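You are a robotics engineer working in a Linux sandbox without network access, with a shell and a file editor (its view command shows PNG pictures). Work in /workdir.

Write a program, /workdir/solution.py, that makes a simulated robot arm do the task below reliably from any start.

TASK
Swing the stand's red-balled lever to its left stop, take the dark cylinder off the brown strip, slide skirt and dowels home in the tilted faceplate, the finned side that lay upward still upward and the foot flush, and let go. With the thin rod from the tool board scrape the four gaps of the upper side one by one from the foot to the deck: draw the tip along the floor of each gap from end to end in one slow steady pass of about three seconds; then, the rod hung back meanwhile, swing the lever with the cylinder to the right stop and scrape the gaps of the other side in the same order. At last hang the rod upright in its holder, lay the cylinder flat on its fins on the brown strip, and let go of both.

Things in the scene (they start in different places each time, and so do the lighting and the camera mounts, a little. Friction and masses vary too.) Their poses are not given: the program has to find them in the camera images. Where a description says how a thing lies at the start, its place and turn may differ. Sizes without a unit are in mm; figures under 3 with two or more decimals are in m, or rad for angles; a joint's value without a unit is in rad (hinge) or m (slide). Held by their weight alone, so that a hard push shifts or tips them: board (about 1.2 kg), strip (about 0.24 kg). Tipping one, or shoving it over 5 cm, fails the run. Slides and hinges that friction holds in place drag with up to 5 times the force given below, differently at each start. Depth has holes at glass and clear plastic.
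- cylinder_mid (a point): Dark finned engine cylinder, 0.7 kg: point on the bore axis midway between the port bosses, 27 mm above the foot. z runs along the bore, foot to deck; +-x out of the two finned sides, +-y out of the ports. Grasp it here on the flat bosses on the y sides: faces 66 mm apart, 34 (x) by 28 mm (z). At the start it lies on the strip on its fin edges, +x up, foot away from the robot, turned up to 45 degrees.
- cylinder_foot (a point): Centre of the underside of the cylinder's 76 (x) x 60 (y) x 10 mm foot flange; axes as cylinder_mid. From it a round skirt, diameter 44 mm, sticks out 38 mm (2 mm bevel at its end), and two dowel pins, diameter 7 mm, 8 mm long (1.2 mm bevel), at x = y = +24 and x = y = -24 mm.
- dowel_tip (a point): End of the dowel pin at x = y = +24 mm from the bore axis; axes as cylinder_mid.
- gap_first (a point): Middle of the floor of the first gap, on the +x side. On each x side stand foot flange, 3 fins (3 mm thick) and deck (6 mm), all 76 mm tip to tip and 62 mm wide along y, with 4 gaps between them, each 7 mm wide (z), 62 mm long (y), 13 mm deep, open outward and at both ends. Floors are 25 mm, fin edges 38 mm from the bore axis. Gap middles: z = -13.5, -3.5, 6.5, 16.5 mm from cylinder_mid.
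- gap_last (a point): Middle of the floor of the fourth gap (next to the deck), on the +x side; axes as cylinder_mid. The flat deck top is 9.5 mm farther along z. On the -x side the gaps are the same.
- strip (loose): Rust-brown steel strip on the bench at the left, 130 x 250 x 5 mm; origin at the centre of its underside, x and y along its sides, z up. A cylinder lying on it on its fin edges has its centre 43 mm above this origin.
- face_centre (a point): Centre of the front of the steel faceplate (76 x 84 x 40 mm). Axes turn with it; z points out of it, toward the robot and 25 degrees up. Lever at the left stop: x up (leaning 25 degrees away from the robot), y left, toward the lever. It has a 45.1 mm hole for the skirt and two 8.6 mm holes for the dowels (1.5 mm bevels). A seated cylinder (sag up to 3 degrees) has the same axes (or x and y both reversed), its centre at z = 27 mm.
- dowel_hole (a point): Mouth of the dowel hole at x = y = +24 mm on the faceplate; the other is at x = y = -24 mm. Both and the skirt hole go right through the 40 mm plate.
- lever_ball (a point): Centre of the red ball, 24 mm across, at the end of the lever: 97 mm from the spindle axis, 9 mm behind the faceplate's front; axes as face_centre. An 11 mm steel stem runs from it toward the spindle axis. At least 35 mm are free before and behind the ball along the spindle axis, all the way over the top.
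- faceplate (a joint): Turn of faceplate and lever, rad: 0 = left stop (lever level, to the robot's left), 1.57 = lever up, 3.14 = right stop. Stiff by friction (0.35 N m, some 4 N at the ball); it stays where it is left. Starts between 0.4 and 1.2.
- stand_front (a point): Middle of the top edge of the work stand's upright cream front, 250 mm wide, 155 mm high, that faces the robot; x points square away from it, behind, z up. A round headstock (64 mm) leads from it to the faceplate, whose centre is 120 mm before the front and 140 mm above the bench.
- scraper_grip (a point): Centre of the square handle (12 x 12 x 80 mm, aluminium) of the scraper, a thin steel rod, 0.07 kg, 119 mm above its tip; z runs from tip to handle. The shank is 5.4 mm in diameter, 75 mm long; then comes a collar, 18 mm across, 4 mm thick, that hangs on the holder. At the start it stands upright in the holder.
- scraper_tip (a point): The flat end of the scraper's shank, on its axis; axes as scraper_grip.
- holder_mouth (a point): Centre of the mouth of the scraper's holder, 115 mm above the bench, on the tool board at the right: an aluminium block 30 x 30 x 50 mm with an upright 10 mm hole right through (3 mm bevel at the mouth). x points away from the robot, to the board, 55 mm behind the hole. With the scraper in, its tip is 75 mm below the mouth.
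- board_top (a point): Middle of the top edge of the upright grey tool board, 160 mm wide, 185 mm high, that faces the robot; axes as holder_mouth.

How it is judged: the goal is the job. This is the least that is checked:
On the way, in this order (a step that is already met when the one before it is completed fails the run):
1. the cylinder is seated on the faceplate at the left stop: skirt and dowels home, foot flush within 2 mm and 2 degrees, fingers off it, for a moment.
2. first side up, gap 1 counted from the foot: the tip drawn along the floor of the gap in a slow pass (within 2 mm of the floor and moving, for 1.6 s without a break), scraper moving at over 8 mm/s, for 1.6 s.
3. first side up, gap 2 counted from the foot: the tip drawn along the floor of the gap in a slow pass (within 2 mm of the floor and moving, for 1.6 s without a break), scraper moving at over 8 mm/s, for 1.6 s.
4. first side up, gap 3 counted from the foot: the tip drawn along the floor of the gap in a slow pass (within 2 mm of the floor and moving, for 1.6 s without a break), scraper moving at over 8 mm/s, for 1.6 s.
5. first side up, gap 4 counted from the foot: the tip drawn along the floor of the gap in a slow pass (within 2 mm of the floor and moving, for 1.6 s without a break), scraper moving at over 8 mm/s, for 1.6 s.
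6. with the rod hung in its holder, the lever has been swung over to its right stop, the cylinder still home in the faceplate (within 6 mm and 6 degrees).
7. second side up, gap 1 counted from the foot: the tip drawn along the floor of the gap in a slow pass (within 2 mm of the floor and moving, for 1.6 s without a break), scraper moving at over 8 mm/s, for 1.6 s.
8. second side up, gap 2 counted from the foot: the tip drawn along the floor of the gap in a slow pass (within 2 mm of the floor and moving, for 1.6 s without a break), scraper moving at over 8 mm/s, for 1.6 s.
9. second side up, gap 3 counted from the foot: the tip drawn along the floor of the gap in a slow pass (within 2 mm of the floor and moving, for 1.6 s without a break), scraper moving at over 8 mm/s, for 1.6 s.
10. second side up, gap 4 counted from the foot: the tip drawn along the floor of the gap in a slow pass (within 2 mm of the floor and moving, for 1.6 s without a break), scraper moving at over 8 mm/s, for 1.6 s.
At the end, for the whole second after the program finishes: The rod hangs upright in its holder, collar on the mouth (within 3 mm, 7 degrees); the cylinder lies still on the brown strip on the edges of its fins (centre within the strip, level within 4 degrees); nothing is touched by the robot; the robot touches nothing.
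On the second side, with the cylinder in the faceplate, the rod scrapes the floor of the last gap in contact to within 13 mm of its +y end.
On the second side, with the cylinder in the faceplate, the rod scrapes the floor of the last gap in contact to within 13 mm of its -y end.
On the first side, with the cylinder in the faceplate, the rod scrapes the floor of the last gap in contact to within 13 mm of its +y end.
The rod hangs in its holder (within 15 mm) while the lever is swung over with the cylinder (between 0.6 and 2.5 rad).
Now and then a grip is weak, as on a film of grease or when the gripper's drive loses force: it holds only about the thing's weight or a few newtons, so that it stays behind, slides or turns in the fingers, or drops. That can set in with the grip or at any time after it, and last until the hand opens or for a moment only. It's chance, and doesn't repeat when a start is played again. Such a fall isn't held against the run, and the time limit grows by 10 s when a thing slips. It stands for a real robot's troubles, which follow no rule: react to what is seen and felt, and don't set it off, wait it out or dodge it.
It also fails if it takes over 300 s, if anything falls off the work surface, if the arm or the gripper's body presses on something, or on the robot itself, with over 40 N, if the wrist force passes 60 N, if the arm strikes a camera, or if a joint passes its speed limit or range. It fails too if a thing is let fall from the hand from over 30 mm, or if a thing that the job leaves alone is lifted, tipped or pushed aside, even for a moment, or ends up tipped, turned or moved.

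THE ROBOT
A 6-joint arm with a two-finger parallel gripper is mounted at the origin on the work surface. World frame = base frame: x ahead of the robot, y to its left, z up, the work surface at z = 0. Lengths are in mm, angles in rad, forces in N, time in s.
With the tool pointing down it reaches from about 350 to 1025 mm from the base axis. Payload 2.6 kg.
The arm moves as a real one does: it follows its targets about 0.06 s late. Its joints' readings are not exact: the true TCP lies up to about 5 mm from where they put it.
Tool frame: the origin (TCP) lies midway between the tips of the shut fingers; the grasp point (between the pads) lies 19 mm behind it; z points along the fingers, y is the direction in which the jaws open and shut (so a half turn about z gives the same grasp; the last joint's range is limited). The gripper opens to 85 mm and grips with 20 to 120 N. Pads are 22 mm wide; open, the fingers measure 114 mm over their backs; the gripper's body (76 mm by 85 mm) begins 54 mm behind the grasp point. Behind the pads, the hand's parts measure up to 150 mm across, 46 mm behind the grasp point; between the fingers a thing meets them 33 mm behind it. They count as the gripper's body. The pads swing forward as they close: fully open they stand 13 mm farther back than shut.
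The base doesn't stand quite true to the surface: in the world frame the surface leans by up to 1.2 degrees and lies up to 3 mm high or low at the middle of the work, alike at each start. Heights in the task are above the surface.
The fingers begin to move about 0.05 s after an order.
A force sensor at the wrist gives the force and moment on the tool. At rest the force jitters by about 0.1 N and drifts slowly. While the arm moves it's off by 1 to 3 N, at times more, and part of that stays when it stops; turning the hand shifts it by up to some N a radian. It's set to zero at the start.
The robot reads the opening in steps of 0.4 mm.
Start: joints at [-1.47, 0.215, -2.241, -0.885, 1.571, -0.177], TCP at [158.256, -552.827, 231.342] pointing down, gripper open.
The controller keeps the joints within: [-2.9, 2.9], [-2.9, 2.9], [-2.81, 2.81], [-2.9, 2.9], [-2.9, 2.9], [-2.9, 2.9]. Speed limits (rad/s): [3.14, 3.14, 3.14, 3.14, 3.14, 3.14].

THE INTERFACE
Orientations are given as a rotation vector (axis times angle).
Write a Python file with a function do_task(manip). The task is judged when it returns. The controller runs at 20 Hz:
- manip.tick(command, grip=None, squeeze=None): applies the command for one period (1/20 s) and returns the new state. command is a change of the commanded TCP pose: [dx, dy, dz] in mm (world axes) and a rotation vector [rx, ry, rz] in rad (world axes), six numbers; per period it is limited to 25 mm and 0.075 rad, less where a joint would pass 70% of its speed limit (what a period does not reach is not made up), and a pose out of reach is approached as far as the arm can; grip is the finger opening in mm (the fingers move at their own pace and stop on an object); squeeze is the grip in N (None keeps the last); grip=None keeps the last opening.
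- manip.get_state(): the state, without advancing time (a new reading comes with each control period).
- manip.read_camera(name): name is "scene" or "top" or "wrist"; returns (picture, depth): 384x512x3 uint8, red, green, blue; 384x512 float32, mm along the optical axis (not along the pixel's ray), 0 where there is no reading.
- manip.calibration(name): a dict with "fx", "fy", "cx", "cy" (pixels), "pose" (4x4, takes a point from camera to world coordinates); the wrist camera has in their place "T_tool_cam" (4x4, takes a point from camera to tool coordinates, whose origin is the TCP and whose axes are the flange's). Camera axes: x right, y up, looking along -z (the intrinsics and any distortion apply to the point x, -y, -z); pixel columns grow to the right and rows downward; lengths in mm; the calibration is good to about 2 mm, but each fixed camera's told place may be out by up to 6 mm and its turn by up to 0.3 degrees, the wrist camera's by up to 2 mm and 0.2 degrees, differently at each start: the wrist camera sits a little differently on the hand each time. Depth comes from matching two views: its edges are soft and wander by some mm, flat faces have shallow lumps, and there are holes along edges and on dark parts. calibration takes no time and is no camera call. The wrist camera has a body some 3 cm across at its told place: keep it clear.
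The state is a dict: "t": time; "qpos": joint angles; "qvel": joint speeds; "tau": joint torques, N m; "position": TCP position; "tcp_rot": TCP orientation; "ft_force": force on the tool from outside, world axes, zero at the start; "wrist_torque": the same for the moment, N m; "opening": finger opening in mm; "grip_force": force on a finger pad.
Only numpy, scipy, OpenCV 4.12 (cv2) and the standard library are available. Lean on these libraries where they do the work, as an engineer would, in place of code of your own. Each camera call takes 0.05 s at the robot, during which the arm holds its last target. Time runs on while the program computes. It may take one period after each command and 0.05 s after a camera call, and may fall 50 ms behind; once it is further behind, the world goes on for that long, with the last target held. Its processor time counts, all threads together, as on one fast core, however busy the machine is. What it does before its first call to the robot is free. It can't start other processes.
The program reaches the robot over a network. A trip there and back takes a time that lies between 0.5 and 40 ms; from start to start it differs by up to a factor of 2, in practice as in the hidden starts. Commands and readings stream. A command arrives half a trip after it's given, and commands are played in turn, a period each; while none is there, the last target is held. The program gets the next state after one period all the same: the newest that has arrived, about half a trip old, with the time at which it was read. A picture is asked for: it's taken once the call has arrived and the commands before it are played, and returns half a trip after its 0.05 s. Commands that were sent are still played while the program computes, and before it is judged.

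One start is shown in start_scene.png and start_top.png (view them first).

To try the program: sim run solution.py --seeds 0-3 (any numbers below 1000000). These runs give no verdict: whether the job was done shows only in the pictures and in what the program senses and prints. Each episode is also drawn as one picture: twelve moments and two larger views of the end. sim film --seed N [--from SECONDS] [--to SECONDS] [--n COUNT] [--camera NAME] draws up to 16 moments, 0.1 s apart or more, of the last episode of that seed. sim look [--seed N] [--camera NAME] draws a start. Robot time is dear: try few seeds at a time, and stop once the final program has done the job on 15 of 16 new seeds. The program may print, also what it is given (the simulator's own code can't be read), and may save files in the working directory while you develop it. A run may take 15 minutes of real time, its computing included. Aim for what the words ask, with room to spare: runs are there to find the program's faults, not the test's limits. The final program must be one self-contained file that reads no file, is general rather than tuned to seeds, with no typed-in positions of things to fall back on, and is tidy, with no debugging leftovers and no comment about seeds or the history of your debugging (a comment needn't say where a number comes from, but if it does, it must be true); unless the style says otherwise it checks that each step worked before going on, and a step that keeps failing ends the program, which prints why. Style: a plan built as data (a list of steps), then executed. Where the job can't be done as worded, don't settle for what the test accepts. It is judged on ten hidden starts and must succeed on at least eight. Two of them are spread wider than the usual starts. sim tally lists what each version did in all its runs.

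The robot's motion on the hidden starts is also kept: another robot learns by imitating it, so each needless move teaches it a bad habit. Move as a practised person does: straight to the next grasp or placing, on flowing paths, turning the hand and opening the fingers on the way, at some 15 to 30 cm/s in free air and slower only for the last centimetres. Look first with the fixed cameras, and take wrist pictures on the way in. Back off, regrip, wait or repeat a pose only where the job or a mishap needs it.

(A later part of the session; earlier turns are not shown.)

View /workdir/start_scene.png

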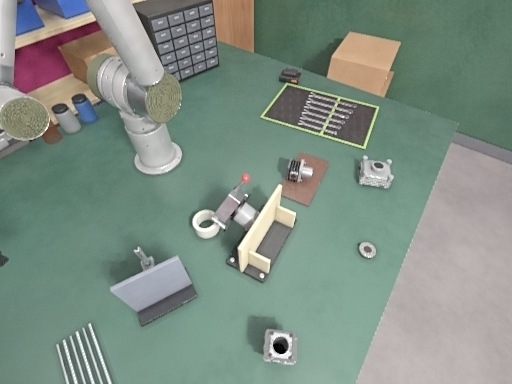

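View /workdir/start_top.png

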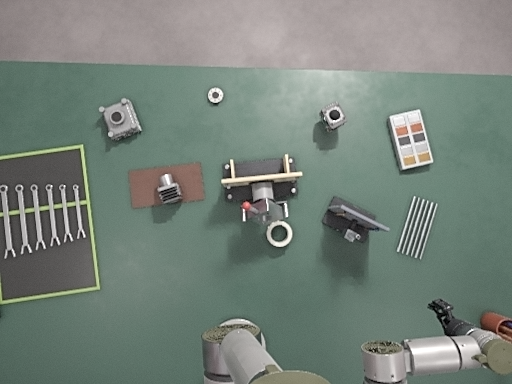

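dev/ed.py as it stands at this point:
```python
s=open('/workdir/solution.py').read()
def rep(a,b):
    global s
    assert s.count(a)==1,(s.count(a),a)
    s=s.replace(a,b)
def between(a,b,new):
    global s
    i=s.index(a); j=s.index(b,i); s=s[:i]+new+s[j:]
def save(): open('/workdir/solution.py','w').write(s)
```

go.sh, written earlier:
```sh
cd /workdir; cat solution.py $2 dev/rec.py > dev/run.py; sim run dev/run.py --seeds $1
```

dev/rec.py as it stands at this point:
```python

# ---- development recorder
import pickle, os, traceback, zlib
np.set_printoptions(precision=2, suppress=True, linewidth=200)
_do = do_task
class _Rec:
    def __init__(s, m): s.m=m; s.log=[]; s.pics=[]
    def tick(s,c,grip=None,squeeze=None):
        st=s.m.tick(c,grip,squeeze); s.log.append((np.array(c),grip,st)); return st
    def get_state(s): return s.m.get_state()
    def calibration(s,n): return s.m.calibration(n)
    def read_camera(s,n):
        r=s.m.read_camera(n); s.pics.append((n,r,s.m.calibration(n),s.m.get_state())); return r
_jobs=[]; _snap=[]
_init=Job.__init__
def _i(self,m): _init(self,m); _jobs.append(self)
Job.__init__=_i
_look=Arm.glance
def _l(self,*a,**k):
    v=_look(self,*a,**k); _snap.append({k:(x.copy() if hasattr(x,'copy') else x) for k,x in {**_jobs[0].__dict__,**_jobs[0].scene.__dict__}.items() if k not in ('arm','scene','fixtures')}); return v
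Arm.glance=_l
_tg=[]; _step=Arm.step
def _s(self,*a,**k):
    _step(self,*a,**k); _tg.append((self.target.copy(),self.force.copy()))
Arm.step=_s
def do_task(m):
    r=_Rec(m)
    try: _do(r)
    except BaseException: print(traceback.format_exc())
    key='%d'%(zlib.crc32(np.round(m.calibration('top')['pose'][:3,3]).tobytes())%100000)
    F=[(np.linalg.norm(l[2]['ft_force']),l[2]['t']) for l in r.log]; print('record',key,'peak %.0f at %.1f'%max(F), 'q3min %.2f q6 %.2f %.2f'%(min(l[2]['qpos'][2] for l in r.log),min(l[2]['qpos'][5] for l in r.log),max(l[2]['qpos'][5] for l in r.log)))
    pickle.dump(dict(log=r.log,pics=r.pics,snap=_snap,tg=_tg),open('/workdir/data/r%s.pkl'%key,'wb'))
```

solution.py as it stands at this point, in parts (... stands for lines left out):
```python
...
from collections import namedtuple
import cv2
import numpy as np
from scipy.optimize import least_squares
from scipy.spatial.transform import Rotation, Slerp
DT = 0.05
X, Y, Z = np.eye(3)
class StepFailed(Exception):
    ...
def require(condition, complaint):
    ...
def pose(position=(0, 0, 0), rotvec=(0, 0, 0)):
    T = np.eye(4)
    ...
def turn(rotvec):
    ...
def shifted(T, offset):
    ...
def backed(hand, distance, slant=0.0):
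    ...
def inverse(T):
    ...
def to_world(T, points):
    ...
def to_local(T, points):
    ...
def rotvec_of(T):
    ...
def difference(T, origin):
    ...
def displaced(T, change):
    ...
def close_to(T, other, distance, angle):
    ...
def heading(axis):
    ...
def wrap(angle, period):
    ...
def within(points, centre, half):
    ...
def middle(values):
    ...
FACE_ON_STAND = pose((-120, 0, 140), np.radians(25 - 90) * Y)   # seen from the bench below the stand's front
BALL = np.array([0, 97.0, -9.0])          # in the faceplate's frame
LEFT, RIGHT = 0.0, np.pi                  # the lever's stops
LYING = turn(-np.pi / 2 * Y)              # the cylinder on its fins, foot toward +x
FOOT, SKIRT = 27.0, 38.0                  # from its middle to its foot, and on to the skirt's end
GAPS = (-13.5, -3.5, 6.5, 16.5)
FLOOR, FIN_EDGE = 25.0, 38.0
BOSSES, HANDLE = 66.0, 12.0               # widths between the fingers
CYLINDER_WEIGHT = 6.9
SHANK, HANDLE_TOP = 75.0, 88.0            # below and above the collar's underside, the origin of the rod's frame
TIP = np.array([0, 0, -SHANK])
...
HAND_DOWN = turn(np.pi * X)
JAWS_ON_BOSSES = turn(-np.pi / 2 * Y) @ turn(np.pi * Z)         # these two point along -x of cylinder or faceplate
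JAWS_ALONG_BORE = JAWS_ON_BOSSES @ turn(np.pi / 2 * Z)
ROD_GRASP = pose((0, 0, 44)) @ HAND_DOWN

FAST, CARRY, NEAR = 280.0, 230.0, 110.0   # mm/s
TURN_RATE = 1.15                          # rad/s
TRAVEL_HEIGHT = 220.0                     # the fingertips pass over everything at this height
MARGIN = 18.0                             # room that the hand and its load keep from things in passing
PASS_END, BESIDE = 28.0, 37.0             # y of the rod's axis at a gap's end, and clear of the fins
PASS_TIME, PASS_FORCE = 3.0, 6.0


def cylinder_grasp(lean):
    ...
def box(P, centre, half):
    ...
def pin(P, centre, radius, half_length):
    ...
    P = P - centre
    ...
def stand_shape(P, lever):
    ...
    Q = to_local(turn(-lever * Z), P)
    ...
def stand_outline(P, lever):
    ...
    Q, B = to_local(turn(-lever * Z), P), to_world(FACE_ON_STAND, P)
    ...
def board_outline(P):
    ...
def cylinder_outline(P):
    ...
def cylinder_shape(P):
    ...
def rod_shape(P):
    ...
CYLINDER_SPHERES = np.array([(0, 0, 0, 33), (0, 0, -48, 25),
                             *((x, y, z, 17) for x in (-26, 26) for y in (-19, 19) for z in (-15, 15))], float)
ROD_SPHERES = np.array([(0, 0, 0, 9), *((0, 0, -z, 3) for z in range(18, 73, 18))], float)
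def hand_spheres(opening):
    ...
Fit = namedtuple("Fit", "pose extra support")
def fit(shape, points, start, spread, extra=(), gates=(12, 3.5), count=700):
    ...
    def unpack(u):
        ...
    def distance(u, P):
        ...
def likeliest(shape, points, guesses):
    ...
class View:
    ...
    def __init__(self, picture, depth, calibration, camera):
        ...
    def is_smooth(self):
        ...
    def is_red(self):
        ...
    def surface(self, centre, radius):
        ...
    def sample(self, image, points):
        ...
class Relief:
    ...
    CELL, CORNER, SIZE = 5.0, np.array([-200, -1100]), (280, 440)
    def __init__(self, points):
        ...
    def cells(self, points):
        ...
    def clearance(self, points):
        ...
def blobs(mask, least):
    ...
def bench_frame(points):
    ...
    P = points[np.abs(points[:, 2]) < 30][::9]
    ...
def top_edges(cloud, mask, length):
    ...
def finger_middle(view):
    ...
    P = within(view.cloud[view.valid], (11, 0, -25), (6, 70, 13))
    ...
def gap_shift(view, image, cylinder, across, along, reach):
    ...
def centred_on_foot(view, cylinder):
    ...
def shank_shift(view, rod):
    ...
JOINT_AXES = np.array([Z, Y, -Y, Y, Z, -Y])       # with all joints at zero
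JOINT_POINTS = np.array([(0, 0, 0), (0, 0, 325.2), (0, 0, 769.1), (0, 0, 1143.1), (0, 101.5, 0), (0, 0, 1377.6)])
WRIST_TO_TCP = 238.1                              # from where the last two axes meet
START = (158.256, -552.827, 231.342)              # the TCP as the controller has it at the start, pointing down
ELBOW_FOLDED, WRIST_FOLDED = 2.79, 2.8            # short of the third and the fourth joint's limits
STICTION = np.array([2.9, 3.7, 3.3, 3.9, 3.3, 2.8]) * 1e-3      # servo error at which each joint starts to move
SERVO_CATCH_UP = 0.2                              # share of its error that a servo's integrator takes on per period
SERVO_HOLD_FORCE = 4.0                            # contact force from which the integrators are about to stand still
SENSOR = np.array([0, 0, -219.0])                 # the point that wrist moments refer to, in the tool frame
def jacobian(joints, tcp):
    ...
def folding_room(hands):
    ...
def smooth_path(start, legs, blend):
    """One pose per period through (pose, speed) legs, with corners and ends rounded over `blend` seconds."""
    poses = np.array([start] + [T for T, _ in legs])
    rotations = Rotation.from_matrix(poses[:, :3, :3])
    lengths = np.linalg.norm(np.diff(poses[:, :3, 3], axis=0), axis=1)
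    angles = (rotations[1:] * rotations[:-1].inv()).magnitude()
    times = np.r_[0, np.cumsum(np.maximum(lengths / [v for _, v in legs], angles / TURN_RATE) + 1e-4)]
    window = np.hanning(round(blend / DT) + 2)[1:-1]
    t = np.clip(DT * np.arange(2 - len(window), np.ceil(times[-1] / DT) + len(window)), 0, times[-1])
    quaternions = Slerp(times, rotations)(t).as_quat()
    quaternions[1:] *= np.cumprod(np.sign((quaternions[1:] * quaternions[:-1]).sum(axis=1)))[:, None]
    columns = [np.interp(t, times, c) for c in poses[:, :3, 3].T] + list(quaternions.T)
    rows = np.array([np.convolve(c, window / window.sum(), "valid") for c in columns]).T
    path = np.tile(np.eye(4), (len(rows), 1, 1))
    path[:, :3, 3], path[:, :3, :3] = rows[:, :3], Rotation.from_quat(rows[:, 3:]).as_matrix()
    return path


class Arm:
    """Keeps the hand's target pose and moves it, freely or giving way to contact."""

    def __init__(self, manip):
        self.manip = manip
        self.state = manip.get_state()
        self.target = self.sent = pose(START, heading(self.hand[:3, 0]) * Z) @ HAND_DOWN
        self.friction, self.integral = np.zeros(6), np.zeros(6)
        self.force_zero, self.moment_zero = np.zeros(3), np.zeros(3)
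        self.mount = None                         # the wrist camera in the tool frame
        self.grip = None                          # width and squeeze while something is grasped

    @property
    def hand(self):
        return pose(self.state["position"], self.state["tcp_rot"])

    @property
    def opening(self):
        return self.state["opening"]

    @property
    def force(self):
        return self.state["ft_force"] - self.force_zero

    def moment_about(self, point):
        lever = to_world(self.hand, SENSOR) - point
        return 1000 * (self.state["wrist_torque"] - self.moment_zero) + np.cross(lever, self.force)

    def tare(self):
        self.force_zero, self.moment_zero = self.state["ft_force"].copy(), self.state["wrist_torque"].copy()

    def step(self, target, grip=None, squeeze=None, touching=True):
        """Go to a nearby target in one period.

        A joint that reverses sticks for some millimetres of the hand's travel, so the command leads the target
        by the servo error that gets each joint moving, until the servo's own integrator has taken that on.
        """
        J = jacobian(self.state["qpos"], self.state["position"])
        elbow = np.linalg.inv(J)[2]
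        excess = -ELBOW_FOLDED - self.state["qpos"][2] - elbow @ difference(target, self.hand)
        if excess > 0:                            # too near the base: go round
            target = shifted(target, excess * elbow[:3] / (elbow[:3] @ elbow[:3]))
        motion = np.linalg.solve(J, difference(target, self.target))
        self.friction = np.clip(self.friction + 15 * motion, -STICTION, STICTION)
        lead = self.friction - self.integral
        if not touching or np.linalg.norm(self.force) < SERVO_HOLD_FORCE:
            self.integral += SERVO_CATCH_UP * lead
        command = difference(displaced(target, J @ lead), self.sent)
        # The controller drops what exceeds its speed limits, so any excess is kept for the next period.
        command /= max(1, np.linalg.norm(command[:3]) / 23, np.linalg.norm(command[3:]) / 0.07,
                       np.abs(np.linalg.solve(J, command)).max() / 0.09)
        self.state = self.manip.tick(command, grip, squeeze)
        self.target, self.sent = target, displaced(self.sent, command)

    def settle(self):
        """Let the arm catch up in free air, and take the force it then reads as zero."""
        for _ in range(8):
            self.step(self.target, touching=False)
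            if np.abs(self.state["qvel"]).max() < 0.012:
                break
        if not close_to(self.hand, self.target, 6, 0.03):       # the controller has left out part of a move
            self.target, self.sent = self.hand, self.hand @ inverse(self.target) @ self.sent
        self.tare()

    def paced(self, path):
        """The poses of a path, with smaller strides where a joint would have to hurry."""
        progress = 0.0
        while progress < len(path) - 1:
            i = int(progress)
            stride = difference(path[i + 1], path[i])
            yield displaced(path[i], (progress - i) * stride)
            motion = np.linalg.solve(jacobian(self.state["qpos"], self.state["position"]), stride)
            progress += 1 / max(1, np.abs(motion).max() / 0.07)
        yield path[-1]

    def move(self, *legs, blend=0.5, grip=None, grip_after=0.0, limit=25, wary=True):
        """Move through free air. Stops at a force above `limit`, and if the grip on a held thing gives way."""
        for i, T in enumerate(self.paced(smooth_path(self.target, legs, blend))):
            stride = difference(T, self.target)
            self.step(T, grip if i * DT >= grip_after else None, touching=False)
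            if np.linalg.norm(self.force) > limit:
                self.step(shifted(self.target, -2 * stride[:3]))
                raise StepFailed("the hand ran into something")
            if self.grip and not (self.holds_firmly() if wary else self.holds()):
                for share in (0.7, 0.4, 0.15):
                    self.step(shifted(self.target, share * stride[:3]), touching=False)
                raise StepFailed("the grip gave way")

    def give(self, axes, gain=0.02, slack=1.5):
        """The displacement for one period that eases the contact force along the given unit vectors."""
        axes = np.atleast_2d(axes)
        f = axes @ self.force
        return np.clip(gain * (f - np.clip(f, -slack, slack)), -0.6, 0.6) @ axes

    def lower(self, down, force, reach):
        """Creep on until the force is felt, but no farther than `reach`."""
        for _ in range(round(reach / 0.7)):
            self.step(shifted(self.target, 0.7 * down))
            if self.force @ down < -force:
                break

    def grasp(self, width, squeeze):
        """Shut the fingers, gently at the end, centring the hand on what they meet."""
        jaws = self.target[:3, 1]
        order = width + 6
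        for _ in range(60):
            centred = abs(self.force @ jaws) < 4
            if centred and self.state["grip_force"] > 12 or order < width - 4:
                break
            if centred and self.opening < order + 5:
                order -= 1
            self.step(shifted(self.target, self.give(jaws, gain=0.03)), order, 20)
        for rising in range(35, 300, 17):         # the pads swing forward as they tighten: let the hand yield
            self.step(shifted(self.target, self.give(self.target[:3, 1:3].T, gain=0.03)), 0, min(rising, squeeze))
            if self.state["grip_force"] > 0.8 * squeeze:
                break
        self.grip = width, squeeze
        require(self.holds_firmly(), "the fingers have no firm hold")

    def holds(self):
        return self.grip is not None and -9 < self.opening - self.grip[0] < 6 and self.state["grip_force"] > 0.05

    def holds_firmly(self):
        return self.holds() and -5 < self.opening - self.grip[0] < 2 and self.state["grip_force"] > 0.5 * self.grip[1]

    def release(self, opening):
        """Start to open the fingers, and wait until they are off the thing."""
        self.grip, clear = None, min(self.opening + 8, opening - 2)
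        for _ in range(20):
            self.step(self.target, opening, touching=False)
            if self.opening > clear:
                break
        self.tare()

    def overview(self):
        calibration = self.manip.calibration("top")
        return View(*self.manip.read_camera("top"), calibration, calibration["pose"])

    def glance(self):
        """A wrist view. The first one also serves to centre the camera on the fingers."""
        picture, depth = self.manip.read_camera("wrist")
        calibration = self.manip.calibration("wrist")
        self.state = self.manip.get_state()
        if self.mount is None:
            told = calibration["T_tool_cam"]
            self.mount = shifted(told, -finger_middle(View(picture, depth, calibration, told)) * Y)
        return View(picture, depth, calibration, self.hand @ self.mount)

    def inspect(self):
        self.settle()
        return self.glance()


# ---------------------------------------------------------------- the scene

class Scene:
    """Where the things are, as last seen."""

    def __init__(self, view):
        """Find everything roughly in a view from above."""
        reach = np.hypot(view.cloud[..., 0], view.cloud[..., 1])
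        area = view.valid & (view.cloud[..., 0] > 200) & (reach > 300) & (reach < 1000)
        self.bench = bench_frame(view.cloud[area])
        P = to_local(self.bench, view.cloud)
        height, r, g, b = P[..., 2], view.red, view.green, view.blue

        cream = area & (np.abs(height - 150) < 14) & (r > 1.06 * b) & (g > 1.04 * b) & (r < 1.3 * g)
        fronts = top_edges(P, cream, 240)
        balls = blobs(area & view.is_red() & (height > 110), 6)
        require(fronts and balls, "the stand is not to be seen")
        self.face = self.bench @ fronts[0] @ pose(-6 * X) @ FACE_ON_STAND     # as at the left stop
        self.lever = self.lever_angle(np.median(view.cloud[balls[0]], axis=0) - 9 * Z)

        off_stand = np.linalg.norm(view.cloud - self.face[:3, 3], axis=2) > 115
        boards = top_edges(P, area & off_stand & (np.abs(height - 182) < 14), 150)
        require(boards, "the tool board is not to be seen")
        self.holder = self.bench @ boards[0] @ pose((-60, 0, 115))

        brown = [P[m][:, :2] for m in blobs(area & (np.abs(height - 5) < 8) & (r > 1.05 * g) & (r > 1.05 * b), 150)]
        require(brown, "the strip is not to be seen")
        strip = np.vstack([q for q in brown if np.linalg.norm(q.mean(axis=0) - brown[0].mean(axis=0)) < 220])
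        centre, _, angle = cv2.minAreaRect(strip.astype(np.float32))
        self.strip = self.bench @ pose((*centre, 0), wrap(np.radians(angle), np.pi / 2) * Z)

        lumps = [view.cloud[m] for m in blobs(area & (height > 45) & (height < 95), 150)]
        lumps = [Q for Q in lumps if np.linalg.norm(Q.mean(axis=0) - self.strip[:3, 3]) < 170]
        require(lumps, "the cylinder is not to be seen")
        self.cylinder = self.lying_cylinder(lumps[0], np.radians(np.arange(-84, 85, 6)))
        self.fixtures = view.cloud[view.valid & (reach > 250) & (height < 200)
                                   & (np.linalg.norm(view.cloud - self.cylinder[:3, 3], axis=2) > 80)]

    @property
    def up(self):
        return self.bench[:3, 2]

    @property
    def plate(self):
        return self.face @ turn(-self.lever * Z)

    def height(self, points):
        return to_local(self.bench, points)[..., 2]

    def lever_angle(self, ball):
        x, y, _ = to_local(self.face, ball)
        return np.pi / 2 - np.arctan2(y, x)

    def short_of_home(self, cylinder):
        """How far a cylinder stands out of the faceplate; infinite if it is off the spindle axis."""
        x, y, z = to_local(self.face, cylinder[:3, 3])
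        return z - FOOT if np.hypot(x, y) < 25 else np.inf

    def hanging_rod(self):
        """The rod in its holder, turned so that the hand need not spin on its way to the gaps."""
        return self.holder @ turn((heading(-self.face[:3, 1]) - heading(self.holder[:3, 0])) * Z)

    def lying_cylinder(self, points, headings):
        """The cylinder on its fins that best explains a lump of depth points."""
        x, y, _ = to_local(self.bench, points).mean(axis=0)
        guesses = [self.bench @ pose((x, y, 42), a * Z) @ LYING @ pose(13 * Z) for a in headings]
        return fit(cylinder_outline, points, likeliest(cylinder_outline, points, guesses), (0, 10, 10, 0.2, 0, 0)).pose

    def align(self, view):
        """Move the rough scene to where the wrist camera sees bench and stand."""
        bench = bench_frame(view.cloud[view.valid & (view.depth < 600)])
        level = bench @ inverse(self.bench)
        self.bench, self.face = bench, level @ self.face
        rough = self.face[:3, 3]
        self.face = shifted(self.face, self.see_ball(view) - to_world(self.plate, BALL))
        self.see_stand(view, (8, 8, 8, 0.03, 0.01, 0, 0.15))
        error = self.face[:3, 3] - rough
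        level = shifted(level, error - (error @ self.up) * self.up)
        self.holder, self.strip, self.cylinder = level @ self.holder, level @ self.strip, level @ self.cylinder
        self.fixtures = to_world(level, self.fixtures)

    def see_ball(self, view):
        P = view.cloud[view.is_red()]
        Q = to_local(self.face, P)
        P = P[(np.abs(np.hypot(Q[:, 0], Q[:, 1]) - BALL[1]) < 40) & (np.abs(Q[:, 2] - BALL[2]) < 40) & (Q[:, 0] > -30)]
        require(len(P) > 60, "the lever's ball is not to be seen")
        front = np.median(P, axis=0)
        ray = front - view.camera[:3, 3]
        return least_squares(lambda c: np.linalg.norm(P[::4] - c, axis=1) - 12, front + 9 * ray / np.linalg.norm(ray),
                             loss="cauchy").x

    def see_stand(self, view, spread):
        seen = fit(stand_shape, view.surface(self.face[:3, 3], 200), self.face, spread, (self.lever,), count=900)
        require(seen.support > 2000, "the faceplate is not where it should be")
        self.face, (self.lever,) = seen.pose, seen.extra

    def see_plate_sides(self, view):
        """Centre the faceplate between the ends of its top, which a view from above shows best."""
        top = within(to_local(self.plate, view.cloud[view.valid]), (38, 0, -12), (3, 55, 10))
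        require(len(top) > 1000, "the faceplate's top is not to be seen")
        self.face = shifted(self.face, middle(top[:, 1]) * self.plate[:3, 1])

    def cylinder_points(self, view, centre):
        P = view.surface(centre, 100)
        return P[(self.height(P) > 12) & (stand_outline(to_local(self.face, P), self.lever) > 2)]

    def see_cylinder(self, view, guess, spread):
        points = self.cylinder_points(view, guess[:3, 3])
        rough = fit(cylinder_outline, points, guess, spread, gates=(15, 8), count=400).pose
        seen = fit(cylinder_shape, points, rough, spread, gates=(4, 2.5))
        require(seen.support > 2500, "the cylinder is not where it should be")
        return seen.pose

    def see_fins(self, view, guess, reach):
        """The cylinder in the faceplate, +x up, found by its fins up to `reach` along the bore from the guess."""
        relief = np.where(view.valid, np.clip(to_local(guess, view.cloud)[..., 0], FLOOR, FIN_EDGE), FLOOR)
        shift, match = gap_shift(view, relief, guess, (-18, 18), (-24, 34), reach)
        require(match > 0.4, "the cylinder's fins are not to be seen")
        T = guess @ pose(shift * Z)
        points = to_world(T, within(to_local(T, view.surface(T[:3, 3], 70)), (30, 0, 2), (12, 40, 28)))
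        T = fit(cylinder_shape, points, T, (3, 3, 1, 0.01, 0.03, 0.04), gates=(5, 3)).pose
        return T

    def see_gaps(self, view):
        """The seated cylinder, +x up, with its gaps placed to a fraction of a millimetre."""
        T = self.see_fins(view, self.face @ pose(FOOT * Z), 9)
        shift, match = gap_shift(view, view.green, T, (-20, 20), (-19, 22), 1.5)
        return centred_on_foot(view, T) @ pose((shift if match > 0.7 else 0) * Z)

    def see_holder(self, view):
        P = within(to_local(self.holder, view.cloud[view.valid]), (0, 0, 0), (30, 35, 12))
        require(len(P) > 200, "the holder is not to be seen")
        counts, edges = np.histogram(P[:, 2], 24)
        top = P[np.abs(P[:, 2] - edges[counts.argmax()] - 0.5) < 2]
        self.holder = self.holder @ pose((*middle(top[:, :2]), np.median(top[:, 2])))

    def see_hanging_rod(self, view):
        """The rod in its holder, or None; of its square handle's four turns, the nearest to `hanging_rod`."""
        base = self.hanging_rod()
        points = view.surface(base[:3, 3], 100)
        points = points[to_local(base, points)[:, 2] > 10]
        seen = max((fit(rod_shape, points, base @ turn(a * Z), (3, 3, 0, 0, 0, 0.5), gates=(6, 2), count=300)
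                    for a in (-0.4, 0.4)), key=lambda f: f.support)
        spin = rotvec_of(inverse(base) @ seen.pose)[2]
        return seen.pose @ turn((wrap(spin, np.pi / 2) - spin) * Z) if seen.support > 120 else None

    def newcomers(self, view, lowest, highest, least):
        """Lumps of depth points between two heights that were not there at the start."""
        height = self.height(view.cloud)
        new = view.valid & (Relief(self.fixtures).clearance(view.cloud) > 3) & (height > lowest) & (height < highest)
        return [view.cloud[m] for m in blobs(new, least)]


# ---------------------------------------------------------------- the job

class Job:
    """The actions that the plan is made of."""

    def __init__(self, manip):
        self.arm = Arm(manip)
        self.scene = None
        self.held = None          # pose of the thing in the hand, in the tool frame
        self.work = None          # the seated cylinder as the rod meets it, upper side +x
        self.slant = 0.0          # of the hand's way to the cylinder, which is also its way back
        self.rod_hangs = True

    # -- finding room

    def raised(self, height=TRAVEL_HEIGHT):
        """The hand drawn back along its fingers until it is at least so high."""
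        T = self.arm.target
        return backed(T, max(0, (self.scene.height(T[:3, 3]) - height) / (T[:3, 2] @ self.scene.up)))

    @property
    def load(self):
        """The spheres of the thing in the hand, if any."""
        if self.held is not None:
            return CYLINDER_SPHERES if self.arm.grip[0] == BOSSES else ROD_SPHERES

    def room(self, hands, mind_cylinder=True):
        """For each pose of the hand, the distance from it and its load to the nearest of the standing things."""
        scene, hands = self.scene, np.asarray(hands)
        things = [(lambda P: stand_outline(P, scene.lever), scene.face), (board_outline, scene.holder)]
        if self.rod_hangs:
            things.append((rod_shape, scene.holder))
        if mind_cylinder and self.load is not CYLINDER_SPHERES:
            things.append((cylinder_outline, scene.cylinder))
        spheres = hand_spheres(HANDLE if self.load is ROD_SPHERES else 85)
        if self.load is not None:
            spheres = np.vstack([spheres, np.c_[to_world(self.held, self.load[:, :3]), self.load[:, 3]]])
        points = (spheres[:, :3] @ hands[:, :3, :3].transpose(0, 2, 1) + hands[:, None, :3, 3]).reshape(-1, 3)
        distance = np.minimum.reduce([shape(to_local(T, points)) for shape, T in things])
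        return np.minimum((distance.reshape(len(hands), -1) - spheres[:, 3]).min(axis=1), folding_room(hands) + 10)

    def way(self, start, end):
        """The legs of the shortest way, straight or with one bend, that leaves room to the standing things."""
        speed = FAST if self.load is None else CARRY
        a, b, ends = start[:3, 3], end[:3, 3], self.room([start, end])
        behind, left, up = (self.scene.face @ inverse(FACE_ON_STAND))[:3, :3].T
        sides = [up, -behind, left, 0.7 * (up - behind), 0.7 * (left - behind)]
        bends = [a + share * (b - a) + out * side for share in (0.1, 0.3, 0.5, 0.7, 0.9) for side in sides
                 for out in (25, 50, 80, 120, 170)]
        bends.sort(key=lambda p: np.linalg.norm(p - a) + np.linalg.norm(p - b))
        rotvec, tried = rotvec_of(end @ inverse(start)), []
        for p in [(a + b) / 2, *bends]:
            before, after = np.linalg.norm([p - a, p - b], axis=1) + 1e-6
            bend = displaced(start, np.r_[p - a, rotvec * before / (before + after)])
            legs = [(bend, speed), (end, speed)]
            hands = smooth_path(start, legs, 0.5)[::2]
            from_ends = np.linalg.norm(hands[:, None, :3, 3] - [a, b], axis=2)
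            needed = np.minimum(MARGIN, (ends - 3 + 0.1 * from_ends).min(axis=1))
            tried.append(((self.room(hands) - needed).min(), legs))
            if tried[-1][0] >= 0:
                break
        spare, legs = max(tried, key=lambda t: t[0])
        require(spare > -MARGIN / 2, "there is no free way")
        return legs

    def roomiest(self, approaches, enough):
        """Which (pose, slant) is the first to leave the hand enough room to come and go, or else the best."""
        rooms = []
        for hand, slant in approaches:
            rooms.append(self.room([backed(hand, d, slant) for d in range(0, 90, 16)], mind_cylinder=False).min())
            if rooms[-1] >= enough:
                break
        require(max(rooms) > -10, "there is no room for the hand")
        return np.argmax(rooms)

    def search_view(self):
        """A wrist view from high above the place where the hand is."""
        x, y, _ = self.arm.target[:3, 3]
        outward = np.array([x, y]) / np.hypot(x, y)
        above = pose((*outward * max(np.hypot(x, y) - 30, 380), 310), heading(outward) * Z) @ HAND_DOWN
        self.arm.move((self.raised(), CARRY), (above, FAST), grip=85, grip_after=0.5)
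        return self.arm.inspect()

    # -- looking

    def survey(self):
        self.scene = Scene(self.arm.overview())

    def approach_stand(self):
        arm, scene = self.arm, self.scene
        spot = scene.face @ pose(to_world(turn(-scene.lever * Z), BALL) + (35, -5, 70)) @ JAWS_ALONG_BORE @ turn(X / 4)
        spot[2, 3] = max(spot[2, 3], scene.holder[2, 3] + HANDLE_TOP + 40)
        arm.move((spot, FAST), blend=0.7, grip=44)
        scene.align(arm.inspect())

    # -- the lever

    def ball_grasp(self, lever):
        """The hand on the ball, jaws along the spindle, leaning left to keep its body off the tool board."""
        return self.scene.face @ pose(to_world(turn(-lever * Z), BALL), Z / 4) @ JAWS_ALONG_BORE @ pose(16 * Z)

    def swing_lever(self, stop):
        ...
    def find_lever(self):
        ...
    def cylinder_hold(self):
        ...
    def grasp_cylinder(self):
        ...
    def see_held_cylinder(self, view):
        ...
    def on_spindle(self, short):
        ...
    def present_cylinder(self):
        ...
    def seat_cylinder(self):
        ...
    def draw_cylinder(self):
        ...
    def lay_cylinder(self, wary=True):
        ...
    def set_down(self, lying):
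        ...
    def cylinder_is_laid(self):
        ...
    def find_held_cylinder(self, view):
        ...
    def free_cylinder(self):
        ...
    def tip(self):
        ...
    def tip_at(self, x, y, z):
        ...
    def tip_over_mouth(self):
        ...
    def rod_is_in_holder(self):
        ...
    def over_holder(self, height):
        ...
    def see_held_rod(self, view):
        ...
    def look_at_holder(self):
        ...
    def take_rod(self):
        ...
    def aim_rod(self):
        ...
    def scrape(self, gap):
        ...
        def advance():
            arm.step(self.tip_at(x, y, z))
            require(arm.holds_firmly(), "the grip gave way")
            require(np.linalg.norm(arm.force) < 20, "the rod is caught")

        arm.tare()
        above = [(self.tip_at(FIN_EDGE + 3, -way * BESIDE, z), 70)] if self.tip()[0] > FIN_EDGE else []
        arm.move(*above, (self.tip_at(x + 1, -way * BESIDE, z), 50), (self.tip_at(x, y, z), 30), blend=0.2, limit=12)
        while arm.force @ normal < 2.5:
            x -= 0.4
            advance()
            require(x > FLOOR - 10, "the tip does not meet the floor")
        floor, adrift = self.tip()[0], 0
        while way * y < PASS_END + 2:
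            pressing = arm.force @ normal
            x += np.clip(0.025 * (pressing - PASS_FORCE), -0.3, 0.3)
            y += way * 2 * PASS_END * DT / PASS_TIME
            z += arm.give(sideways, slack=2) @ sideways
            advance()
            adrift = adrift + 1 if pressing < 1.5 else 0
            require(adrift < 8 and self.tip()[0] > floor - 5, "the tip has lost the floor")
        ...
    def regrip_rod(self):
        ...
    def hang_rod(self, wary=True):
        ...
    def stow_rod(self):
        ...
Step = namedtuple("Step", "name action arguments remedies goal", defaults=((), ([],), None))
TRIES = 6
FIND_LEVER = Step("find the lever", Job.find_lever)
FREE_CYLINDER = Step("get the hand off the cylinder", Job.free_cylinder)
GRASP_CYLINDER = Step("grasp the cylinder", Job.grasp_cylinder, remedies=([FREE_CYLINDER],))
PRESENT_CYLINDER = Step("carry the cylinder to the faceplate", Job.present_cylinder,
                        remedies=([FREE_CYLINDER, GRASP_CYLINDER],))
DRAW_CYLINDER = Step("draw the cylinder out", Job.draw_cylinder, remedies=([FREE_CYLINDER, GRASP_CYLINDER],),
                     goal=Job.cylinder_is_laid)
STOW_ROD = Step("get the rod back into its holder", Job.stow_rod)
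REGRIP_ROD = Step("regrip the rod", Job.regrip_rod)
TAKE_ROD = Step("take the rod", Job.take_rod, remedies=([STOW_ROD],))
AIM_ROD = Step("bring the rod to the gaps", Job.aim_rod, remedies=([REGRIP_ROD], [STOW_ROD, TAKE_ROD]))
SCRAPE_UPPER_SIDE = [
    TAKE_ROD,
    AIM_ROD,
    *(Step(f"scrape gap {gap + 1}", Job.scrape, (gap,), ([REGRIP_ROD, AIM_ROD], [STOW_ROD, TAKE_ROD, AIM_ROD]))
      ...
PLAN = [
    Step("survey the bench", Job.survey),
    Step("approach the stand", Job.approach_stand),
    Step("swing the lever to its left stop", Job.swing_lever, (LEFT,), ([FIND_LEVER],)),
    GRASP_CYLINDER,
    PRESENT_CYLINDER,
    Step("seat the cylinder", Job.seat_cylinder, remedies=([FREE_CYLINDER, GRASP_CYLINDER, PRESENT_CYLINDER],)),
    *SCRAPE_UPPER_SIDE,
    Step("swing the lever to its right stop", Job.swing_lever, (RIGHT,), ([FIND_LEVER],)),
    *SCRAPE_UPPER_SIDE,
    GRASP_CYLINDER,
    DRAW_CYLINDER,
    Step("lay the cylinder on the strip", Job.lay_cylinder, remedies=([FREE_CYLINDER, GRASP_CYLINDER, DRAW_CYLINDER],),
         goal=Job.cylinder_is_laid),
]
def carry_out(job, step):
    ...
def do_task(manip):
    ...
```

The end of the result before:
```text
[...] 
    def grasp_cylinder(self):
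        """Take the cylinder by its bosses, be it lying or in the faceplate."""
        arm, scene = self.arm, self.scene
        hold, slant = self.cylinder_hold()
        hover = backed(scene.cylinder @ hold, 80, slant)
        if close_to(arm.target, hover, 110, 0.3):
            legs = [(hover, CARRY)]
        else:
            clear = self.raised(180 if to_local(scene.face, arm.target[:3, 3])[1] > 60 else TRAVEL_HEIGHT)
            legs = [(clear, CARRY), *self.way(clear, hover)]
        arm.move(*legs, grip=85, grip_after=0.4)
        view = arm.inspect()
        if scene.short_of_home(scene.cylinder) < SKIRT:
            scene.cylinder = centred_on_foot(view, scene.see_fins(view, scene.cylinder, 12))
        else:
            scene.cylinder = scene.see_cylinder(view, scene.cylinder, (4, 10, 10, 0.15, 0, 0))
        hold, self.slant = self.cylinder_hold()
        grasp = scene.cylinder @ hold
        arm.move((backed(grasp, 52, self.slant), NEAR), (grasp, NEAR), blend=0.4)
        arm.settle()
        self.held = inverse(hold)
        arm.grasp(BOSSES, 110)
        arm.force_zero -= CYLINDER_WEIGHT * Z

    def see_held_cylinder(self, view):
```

```bash
cd /workdir/dev && cp debug_solution.py ../solution.py && python3 - <<'E'
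from ed import *
import ed
ed.s=ed.s.replace("self.way(","self.route(").replace("def way(","def route(")
rep('''        """For each pose of the hand, the distance from it and its load to the nearest of the standing things."""''',
'''        """For each pose, how far hand and load are from the nearest standing thing, or the arm from folding up."""''')
rep('''            from_ends =''','''            # Start and end may lie closer to a thing than the margin, so less is asked near them.
            from_ends =''')
rep("# the fingertips pass over everything at this height","# of the fingertips: above the top of the hanging rod")
rep('''    def load(self):
        """The spheres of the thing in the hand, if any."""
        if self.held is not None:
            return CYLINDER''','''    def load(self):
        """The spheres of the thing in the hand, if any."""
        if self.held is None:
            return None
        return CYLINDER''')
sv=ed.s[ed.s.index("    def search_view"):ed.s.index("    # -- looking")]
rep(sv,"")
rep("    # -- the lever\n",sv+"    # -- the lever\n")
save()
E
cp ../solution.py debug_solution.py; sed '/# DEBUG/d' debug_solution.py > ../solution.py; cd ..; awk 'length>120{print FNR}' solution.py; grep -nE "DEBUG|seed|open\(|print" solution.py; sim run solution.py --seeds 100-107 > dev/f1.txt 2>&1; sed 's/(forces.*limit)//' dev/f1.txt | grep -v "printed"
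```

```text
1246:            print(f"{job.arm.state['t']:.1f} s, could not {part.name}: {failure}")
1255:            print(f"Giving up: could not {step.name} in {TRIES} tries.")
1257:    print(f"Done after {job.arm.state['t']:.1f} s.")
seed 100: ran (97.79 s, 1.32 s of it while the program computed)
  peaks : {'wrist_N': 30.32, 'joint_speed': 0.4}
    Done after 96.4 s.
seed 101: ran (99.14 s, 1.57 s of it while the program computed)
  peaks : {'wrist_N': 25.01, 'joint_speed': 0.37}
    Done after 97.8 s.
seed 102: ran (95.28 s, 1.54 s of it while the program computed)
  peaks : {'wrist_N': 20.7, 'joint_speed': 0.41}
    Done after 93.9 s.
seed 103: ran (102.29 s, 1.32 s of it while the program computed)
  peaks : {'wrist_N': 32.97, 'joint_speed': 0.46}
    Done after 100.9 s.
seed 104: ran (98.82 s, 1.3 s of it while the program computed)
  peaks : {'wrist_N': 28.88, 'joint_speed': 0.4}
    22.9 s, could not bring the rod to the gaps: the grip gave way
    Done after 97.4 s.
seed 105: ran (106.35 s, 1.85 s of it while the program computed)
  peaks : {'wrist_N': 25.3, 'joint_speed': 0.46}
    23.0 s, could not bring the rod to the gaps: the grip gave way
    23.1 s, could not regrip the rod: the grip is still weak
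    Done after 105.0 s.
seed 106: ran (96.62 s, 1.03 s of it while the program computed)
  peaks : {'wrist_N': 34.14, 'joint_speed': 0.36}
    Done after 95.2 s.
seed 107: ran (102.94 s, 1.3 s of it while the program computed)
  peaks : {'wrist_N': 32.73, 'joint_speed': 0.43}
    37.7 s, could not scrape gap 3: the tip has lost the floor
    Done after 101.5 s.
seed 100 drawn, picture: /workdir/pics/film_94_100.png
seed 101 drawn, picture: /workdir/pics/film_94_101.png
seed 102 drawn, picture: /workdir/pics/film_94_102.png
seed 103 drawn, picture: /workdir/pics/film_94_103.png
seed 104 drawn, picture: /workdir/pics/film_94_104.png
seed 105 drawn, picture: /workdir/pics/film_94_105.png
seed 106 drawn, picture: /workdir/pics/film_94_106.png
seed 107 drawn, picture: /workdir/pics/film_94_107.png
8 run
```

```bash
cd /workdir && sim film --seed 107 --from 35 --to 41 --n 12 --camera wrist; sim tally | tail -2
```

View /workdir/pics/film_94_107.png

```text
picture: /workdir/pics/part_2_107.png
version 19, dev/run.py: 5 runs, on seeds 20-24; peak wrist force 32 N, highest fall 55 mm, largest shift of a thing to be left alone 0 mm
version 20, solution.py as it stands: 8 runs, on seeds 100-107; peak wrist force 34 N, highest fall 0 mm, largest shift of a thing to be left alone 0 mm
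```

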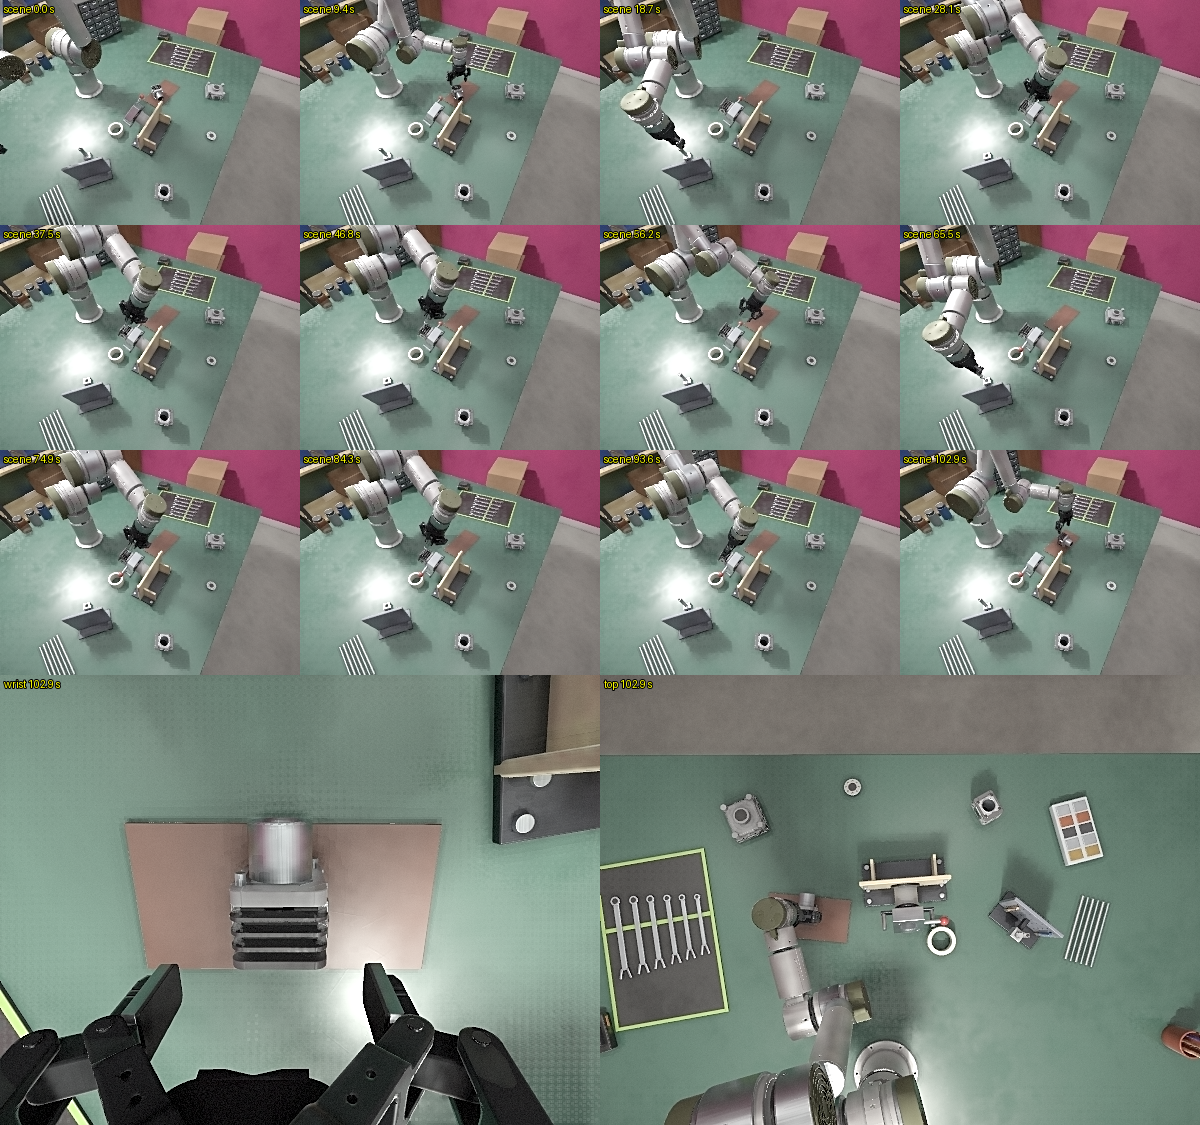

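View /workdir/pics/part_2_107.png

```bash
cd /workdir && cat dev/debug_solution.py dev/rec.py > dev/run.py; sed -i 's/^def do_task(m):$/PLAN[:]=PLAN[:12]\ndef do_task(m):/' dev/run.py; sim run dev/run.py --seeds 107 | tail -32
```

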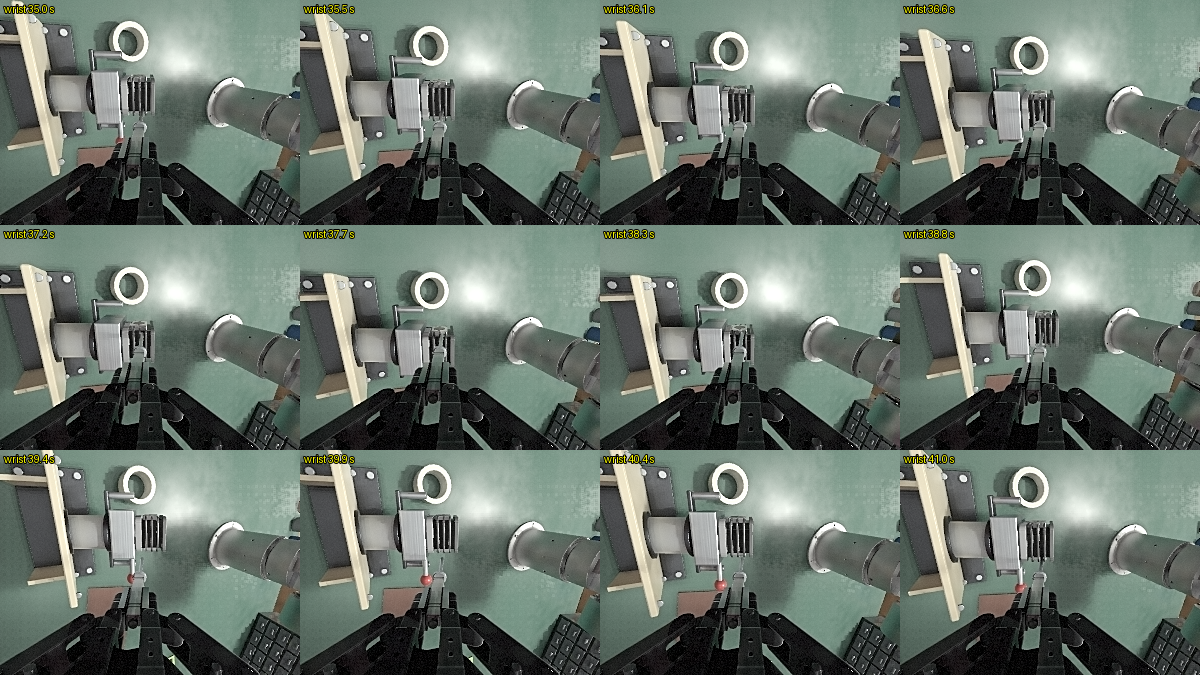

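```text
    stand [ 0.38 -1.07  0.05] [0.46] 30989
    sides 0.65
    14.5 seat the cylinder
    seated [-0.37  0.95  1.  ] [ 6.06  2.14 15.6 ]
    fins 1.5 0.76 [0.05 1.61 0.14] [ 0.07  0.04 -0.1 ]
    home? 1.07
    16.5 take the rod
    way 1 25.9 [45.79 45.56]
    holder [ 1.43 -5.21] 1.2 [28.17 28.55]
    rod [-1.4   0.67  0.  ] 23.3 340
    21.0 bring the rod to the gaps
    way 32 2.5 [35.25 15.22]
    held rod [ 0.12 -0.   -0.13] -0.2 357 357
    shank 0.8
    fins 0.9 0.88 [-1.83  1.43  0.78] [ 0.17 -0.74 -0.25]
    gaps 0.3 0.86 0
    23.9 scrape gap 1
    gap 0 [24.48 27.81 -0.61] [ 24.17 -29.56  -1.01] F [5.62 1.87 0.89] 0.8 8.4
    held rod [0.04 0.   0.02] -0.2 374 375
    28.9 scrape gap 2
    gap 1 [ 24.39 -28.18  -0.6 ] [23.95 31.08  0.96] F [ 6.19 -1.88  0.95] 4.0 7.7
    held rod [ 0.01  0.   -0.27] -0.1 363 366
    33.7 scrape gap 3
    gap 2 [24.44 27.78 -0.55] [ 24.43 -28.93  -0.48] F [6.14 2.17 2.26] 5.3 7.9
    held rod [-0.16  0.    0.26] 0.2 385 386
    38.3 scrape gap 4
    gap 3 [ 24.74 -28.37  -0.47] [24.36 30.48  0.52] F [ 6.24 -1.53  1.06] 4.1 8.0
    held rod [-0.11  0.    0.44] 0.1 363 364
    Done after 43.0 s.
    record 32866 peak 37 at 7.2 q3min -2.74 q6 -0.41 1.49
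seed 107 drawn, picture: /workdir/pics/film_95_107.png
1 run
```

```bash
cd /workdir/dev && cat > t12.py <<'E'
import sys,pickle,glob; sys.path.insert(0,'..')
from solution import *
np.set_printoptions(precision=1,suppress=True,linewidth=220)
N=0;worst=[]
for f in sorted(glob.glob('../data/r*.pkl')):
    d=pickle.load(open(f,'rb'))
    if len(d['tg'])!=len(d['log']) or not d['snap']: continue
    F=d['snap'][-1]['face']; T=np.array([t for t,_ in d['tg']]); f_=np.array([x for _,x in d['tg']])@F[:3,0]
    v=np.abs(np.diff(T[:,:3,3],axis=0)@F[:3,1]); on=(abs(v-56*DT/3)<0.01)
    H=np.array([l[2]['position'] for l in d['log']])@F[:3,0]
    idx=np.flatnonzero(on)
    for seg in np.split(idx,np.flatnonzero(np.diff(idx)>1)+1):
        if len(seg)<55: continue
        N+=1; p=f_[seg+1]; h=H[seg+1]; h=h-np.polyval(np.polyfit(seg,h,1),seg)
        worst.append((int((p<1.5).sum()),f,p,h.max()))
print(N,np.bincount([w[0] for w in worst]),'max lift',max(w[3] for w in worst))
for w in sorted(worst,key=lambda w:-w[0])[:5]: print(w[1],w[2],round(w[3],1))
E
python3 t12.py
```

```text
196 [183   6   1   2   2   1   1] max lift 0.725967830769946
../data/r34994.pkl [ 4.7  6.1  5.2  5.3  6.6  6.8  7.1  7.9  7.3  7.4  6.8  6.7  5.8  5.7  5.8  5.6  5.7  5.5  5.7  4.9  3.9  3.2  3.5  3.4  3.   3.   3.1  3.2  4.8  5.9  6.8  6.4  6.5  6.8  6.9  6.5  5.7  5.6  5.4  5.3  5.2  5.6  5.7
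  5.6  5.5  5.5  5.8  5.   3.8  2.   0.9  0.7  0.9 -0.4  0.5  0.6  2.5  2.7  4.3  5.1  5.7  5.5  5.1] 0.7
../data/r65334.pkl [5.2 6.7 7.2 7.3 6.8 6.4 6.5 6.9 6.6 6.7 6.5 6.5 6.5 6.5 6.3 5.7 6.1 6.1 6.2 6.2 6.2 5.7 5.8 5.9 5.9 5.8 5.5 5.7 6.  5.9 5.8 5.6 6.  5.9 5.8 6.  6.1 6.1 6.1 5.9 5.5 5.5 5.3 5.7 5.4 5.5 5.2 5.6 5.6 5.6 5.3 5.6 5.4 5.2
 4.  3.1 2.1 1.1 1.2 1.7 1.4 1.4 1.5] 0.1
../data/r32029.pkl [2.5 3.6 3.7 4.1 4.2 5.1 5.6 6.  6.4 6.3 6.1 6.2 6.3 6.4 6.4 6.2 6.1 6.  5.8 5.8 7.2 7.4 7.8 8.  7.7 7.4 6.5 6.4 6.5 6.9 6.9 7.6 7.1 7.3 6.7 6.6 6.  6.  6.1 6.  5.3 3.3 1.8 2.  1.3 1.1 0.8 0.9 1.6 2.3 2.6 3.1 3.5 3.9
 4.2 5.9 6.9 6.9 7.  6.8 5.6 6.3 5.7] 0.3
../data/r92411.pkl [4.4 5.5 5.9 6.3 6.9 7.6 7.9 8.2 7.8 6.9 6.9 7.2 7.1 7.5 7.3 7.3 7.  7.4 7.6 7.3 7.2 7.  7.1 7.1 6.8 6.5 6.4 6.5 6.7 6.3 6.1 6.5 6.7 6.7 7.  7.  6.9 6.8 6.6 6.9 6.4 6.6 6.2 6.3 6.3 6.1 6.2 6.1 5.4 3.6 2.3 1.6 1.8 1.6
 1.8 1.5 1.1 1.4 1.2 1.7 2.  2.1 2.3] 0.1
../data/r32866.pkl [4.4 5.5 4.7 6.1 6.5 6.5 4.5 3.5 2.5 1.  0.8 1.4 1.6 2.3 5.5 7.9 8.2 8.4 5.5 6.1 6.6 6.3 6.5 6.6 6.7 6.8 6.5 6.5 6.5 6.4 6.5 6.6 6.4 6.5 6.6 6.6 6.4 6.5 6.  5.8 6.  5.8 5.7 5.9 6.  6.3 5.8 5.9 5.5 5.7 5.8 5.4 5.6 5.2
 5.6 5.6 5.7 5.5 5.7 5.8 5.9 5.9 5.6] 0.1
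```

```bash
cd /workdir/dev && cp debug_solution.py ../solution.py && python3 - <<'E'
from ed import *
rep("x += np.clip(0.025 * (pressing - PASS_FORCE), -0.3, 0.3)","x += np.interp(pressing - PASS_FORCE, (-6, -2, 12), (-0.25, -0.05, 0.3))")
rep("adrift < 8 and","adrift < 14 and")
save()
E
cp ../solution.py debug_solution.py
cat > x4.py <<'E'
PLAN[:]=[s for s in PLAN if 'rod' not in s.name and 'scrape' not in s.name]
E
echo 0 > count; echo '[["swing_lever",1,2.3,8,10,1]]' > faults.json; bash go.sh 25 "dev/fault.py" > out.txt 2>&1; grep -A12 INJECT out.txt; grep peaks out.txt
echo '[["swing_lever",2,4.4,8,10,1]]' > faults.json; bash go.sh 26 "dev/x4.py dev/fault.py" > out.txt 2>&1; grep -A12 INJECT out.txt;  grep peaks out.txt
```

```text
    INJECT swing_lever 2.3 6.08
    6.2 s, could not swing the lever to its left stop: the ball slipped out of the fingers
    6.2 find the lever
    8.0 swing the lever to its left stop
    lever [-7.49 21.91 12.89 -0.84]
    Done after 11.5 s.
    record 32119 peak 29 at 11.3 q3min -2.61 q6 -0.18 1.76
seed 25 drawn, picture: /workdir/pics/film_96_25.png
1 run
  peaks (forces smoothed over 0.04 s; joint_speed as a share of its limit): {'wrist_N': 28.31, 'joint_speed': 0.37}
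  peaks (forces smoothed over 0.04 s; joint_speed as a share of its limit): {'wrist_N': 60.58, 'joint_speed': 0.37}
```

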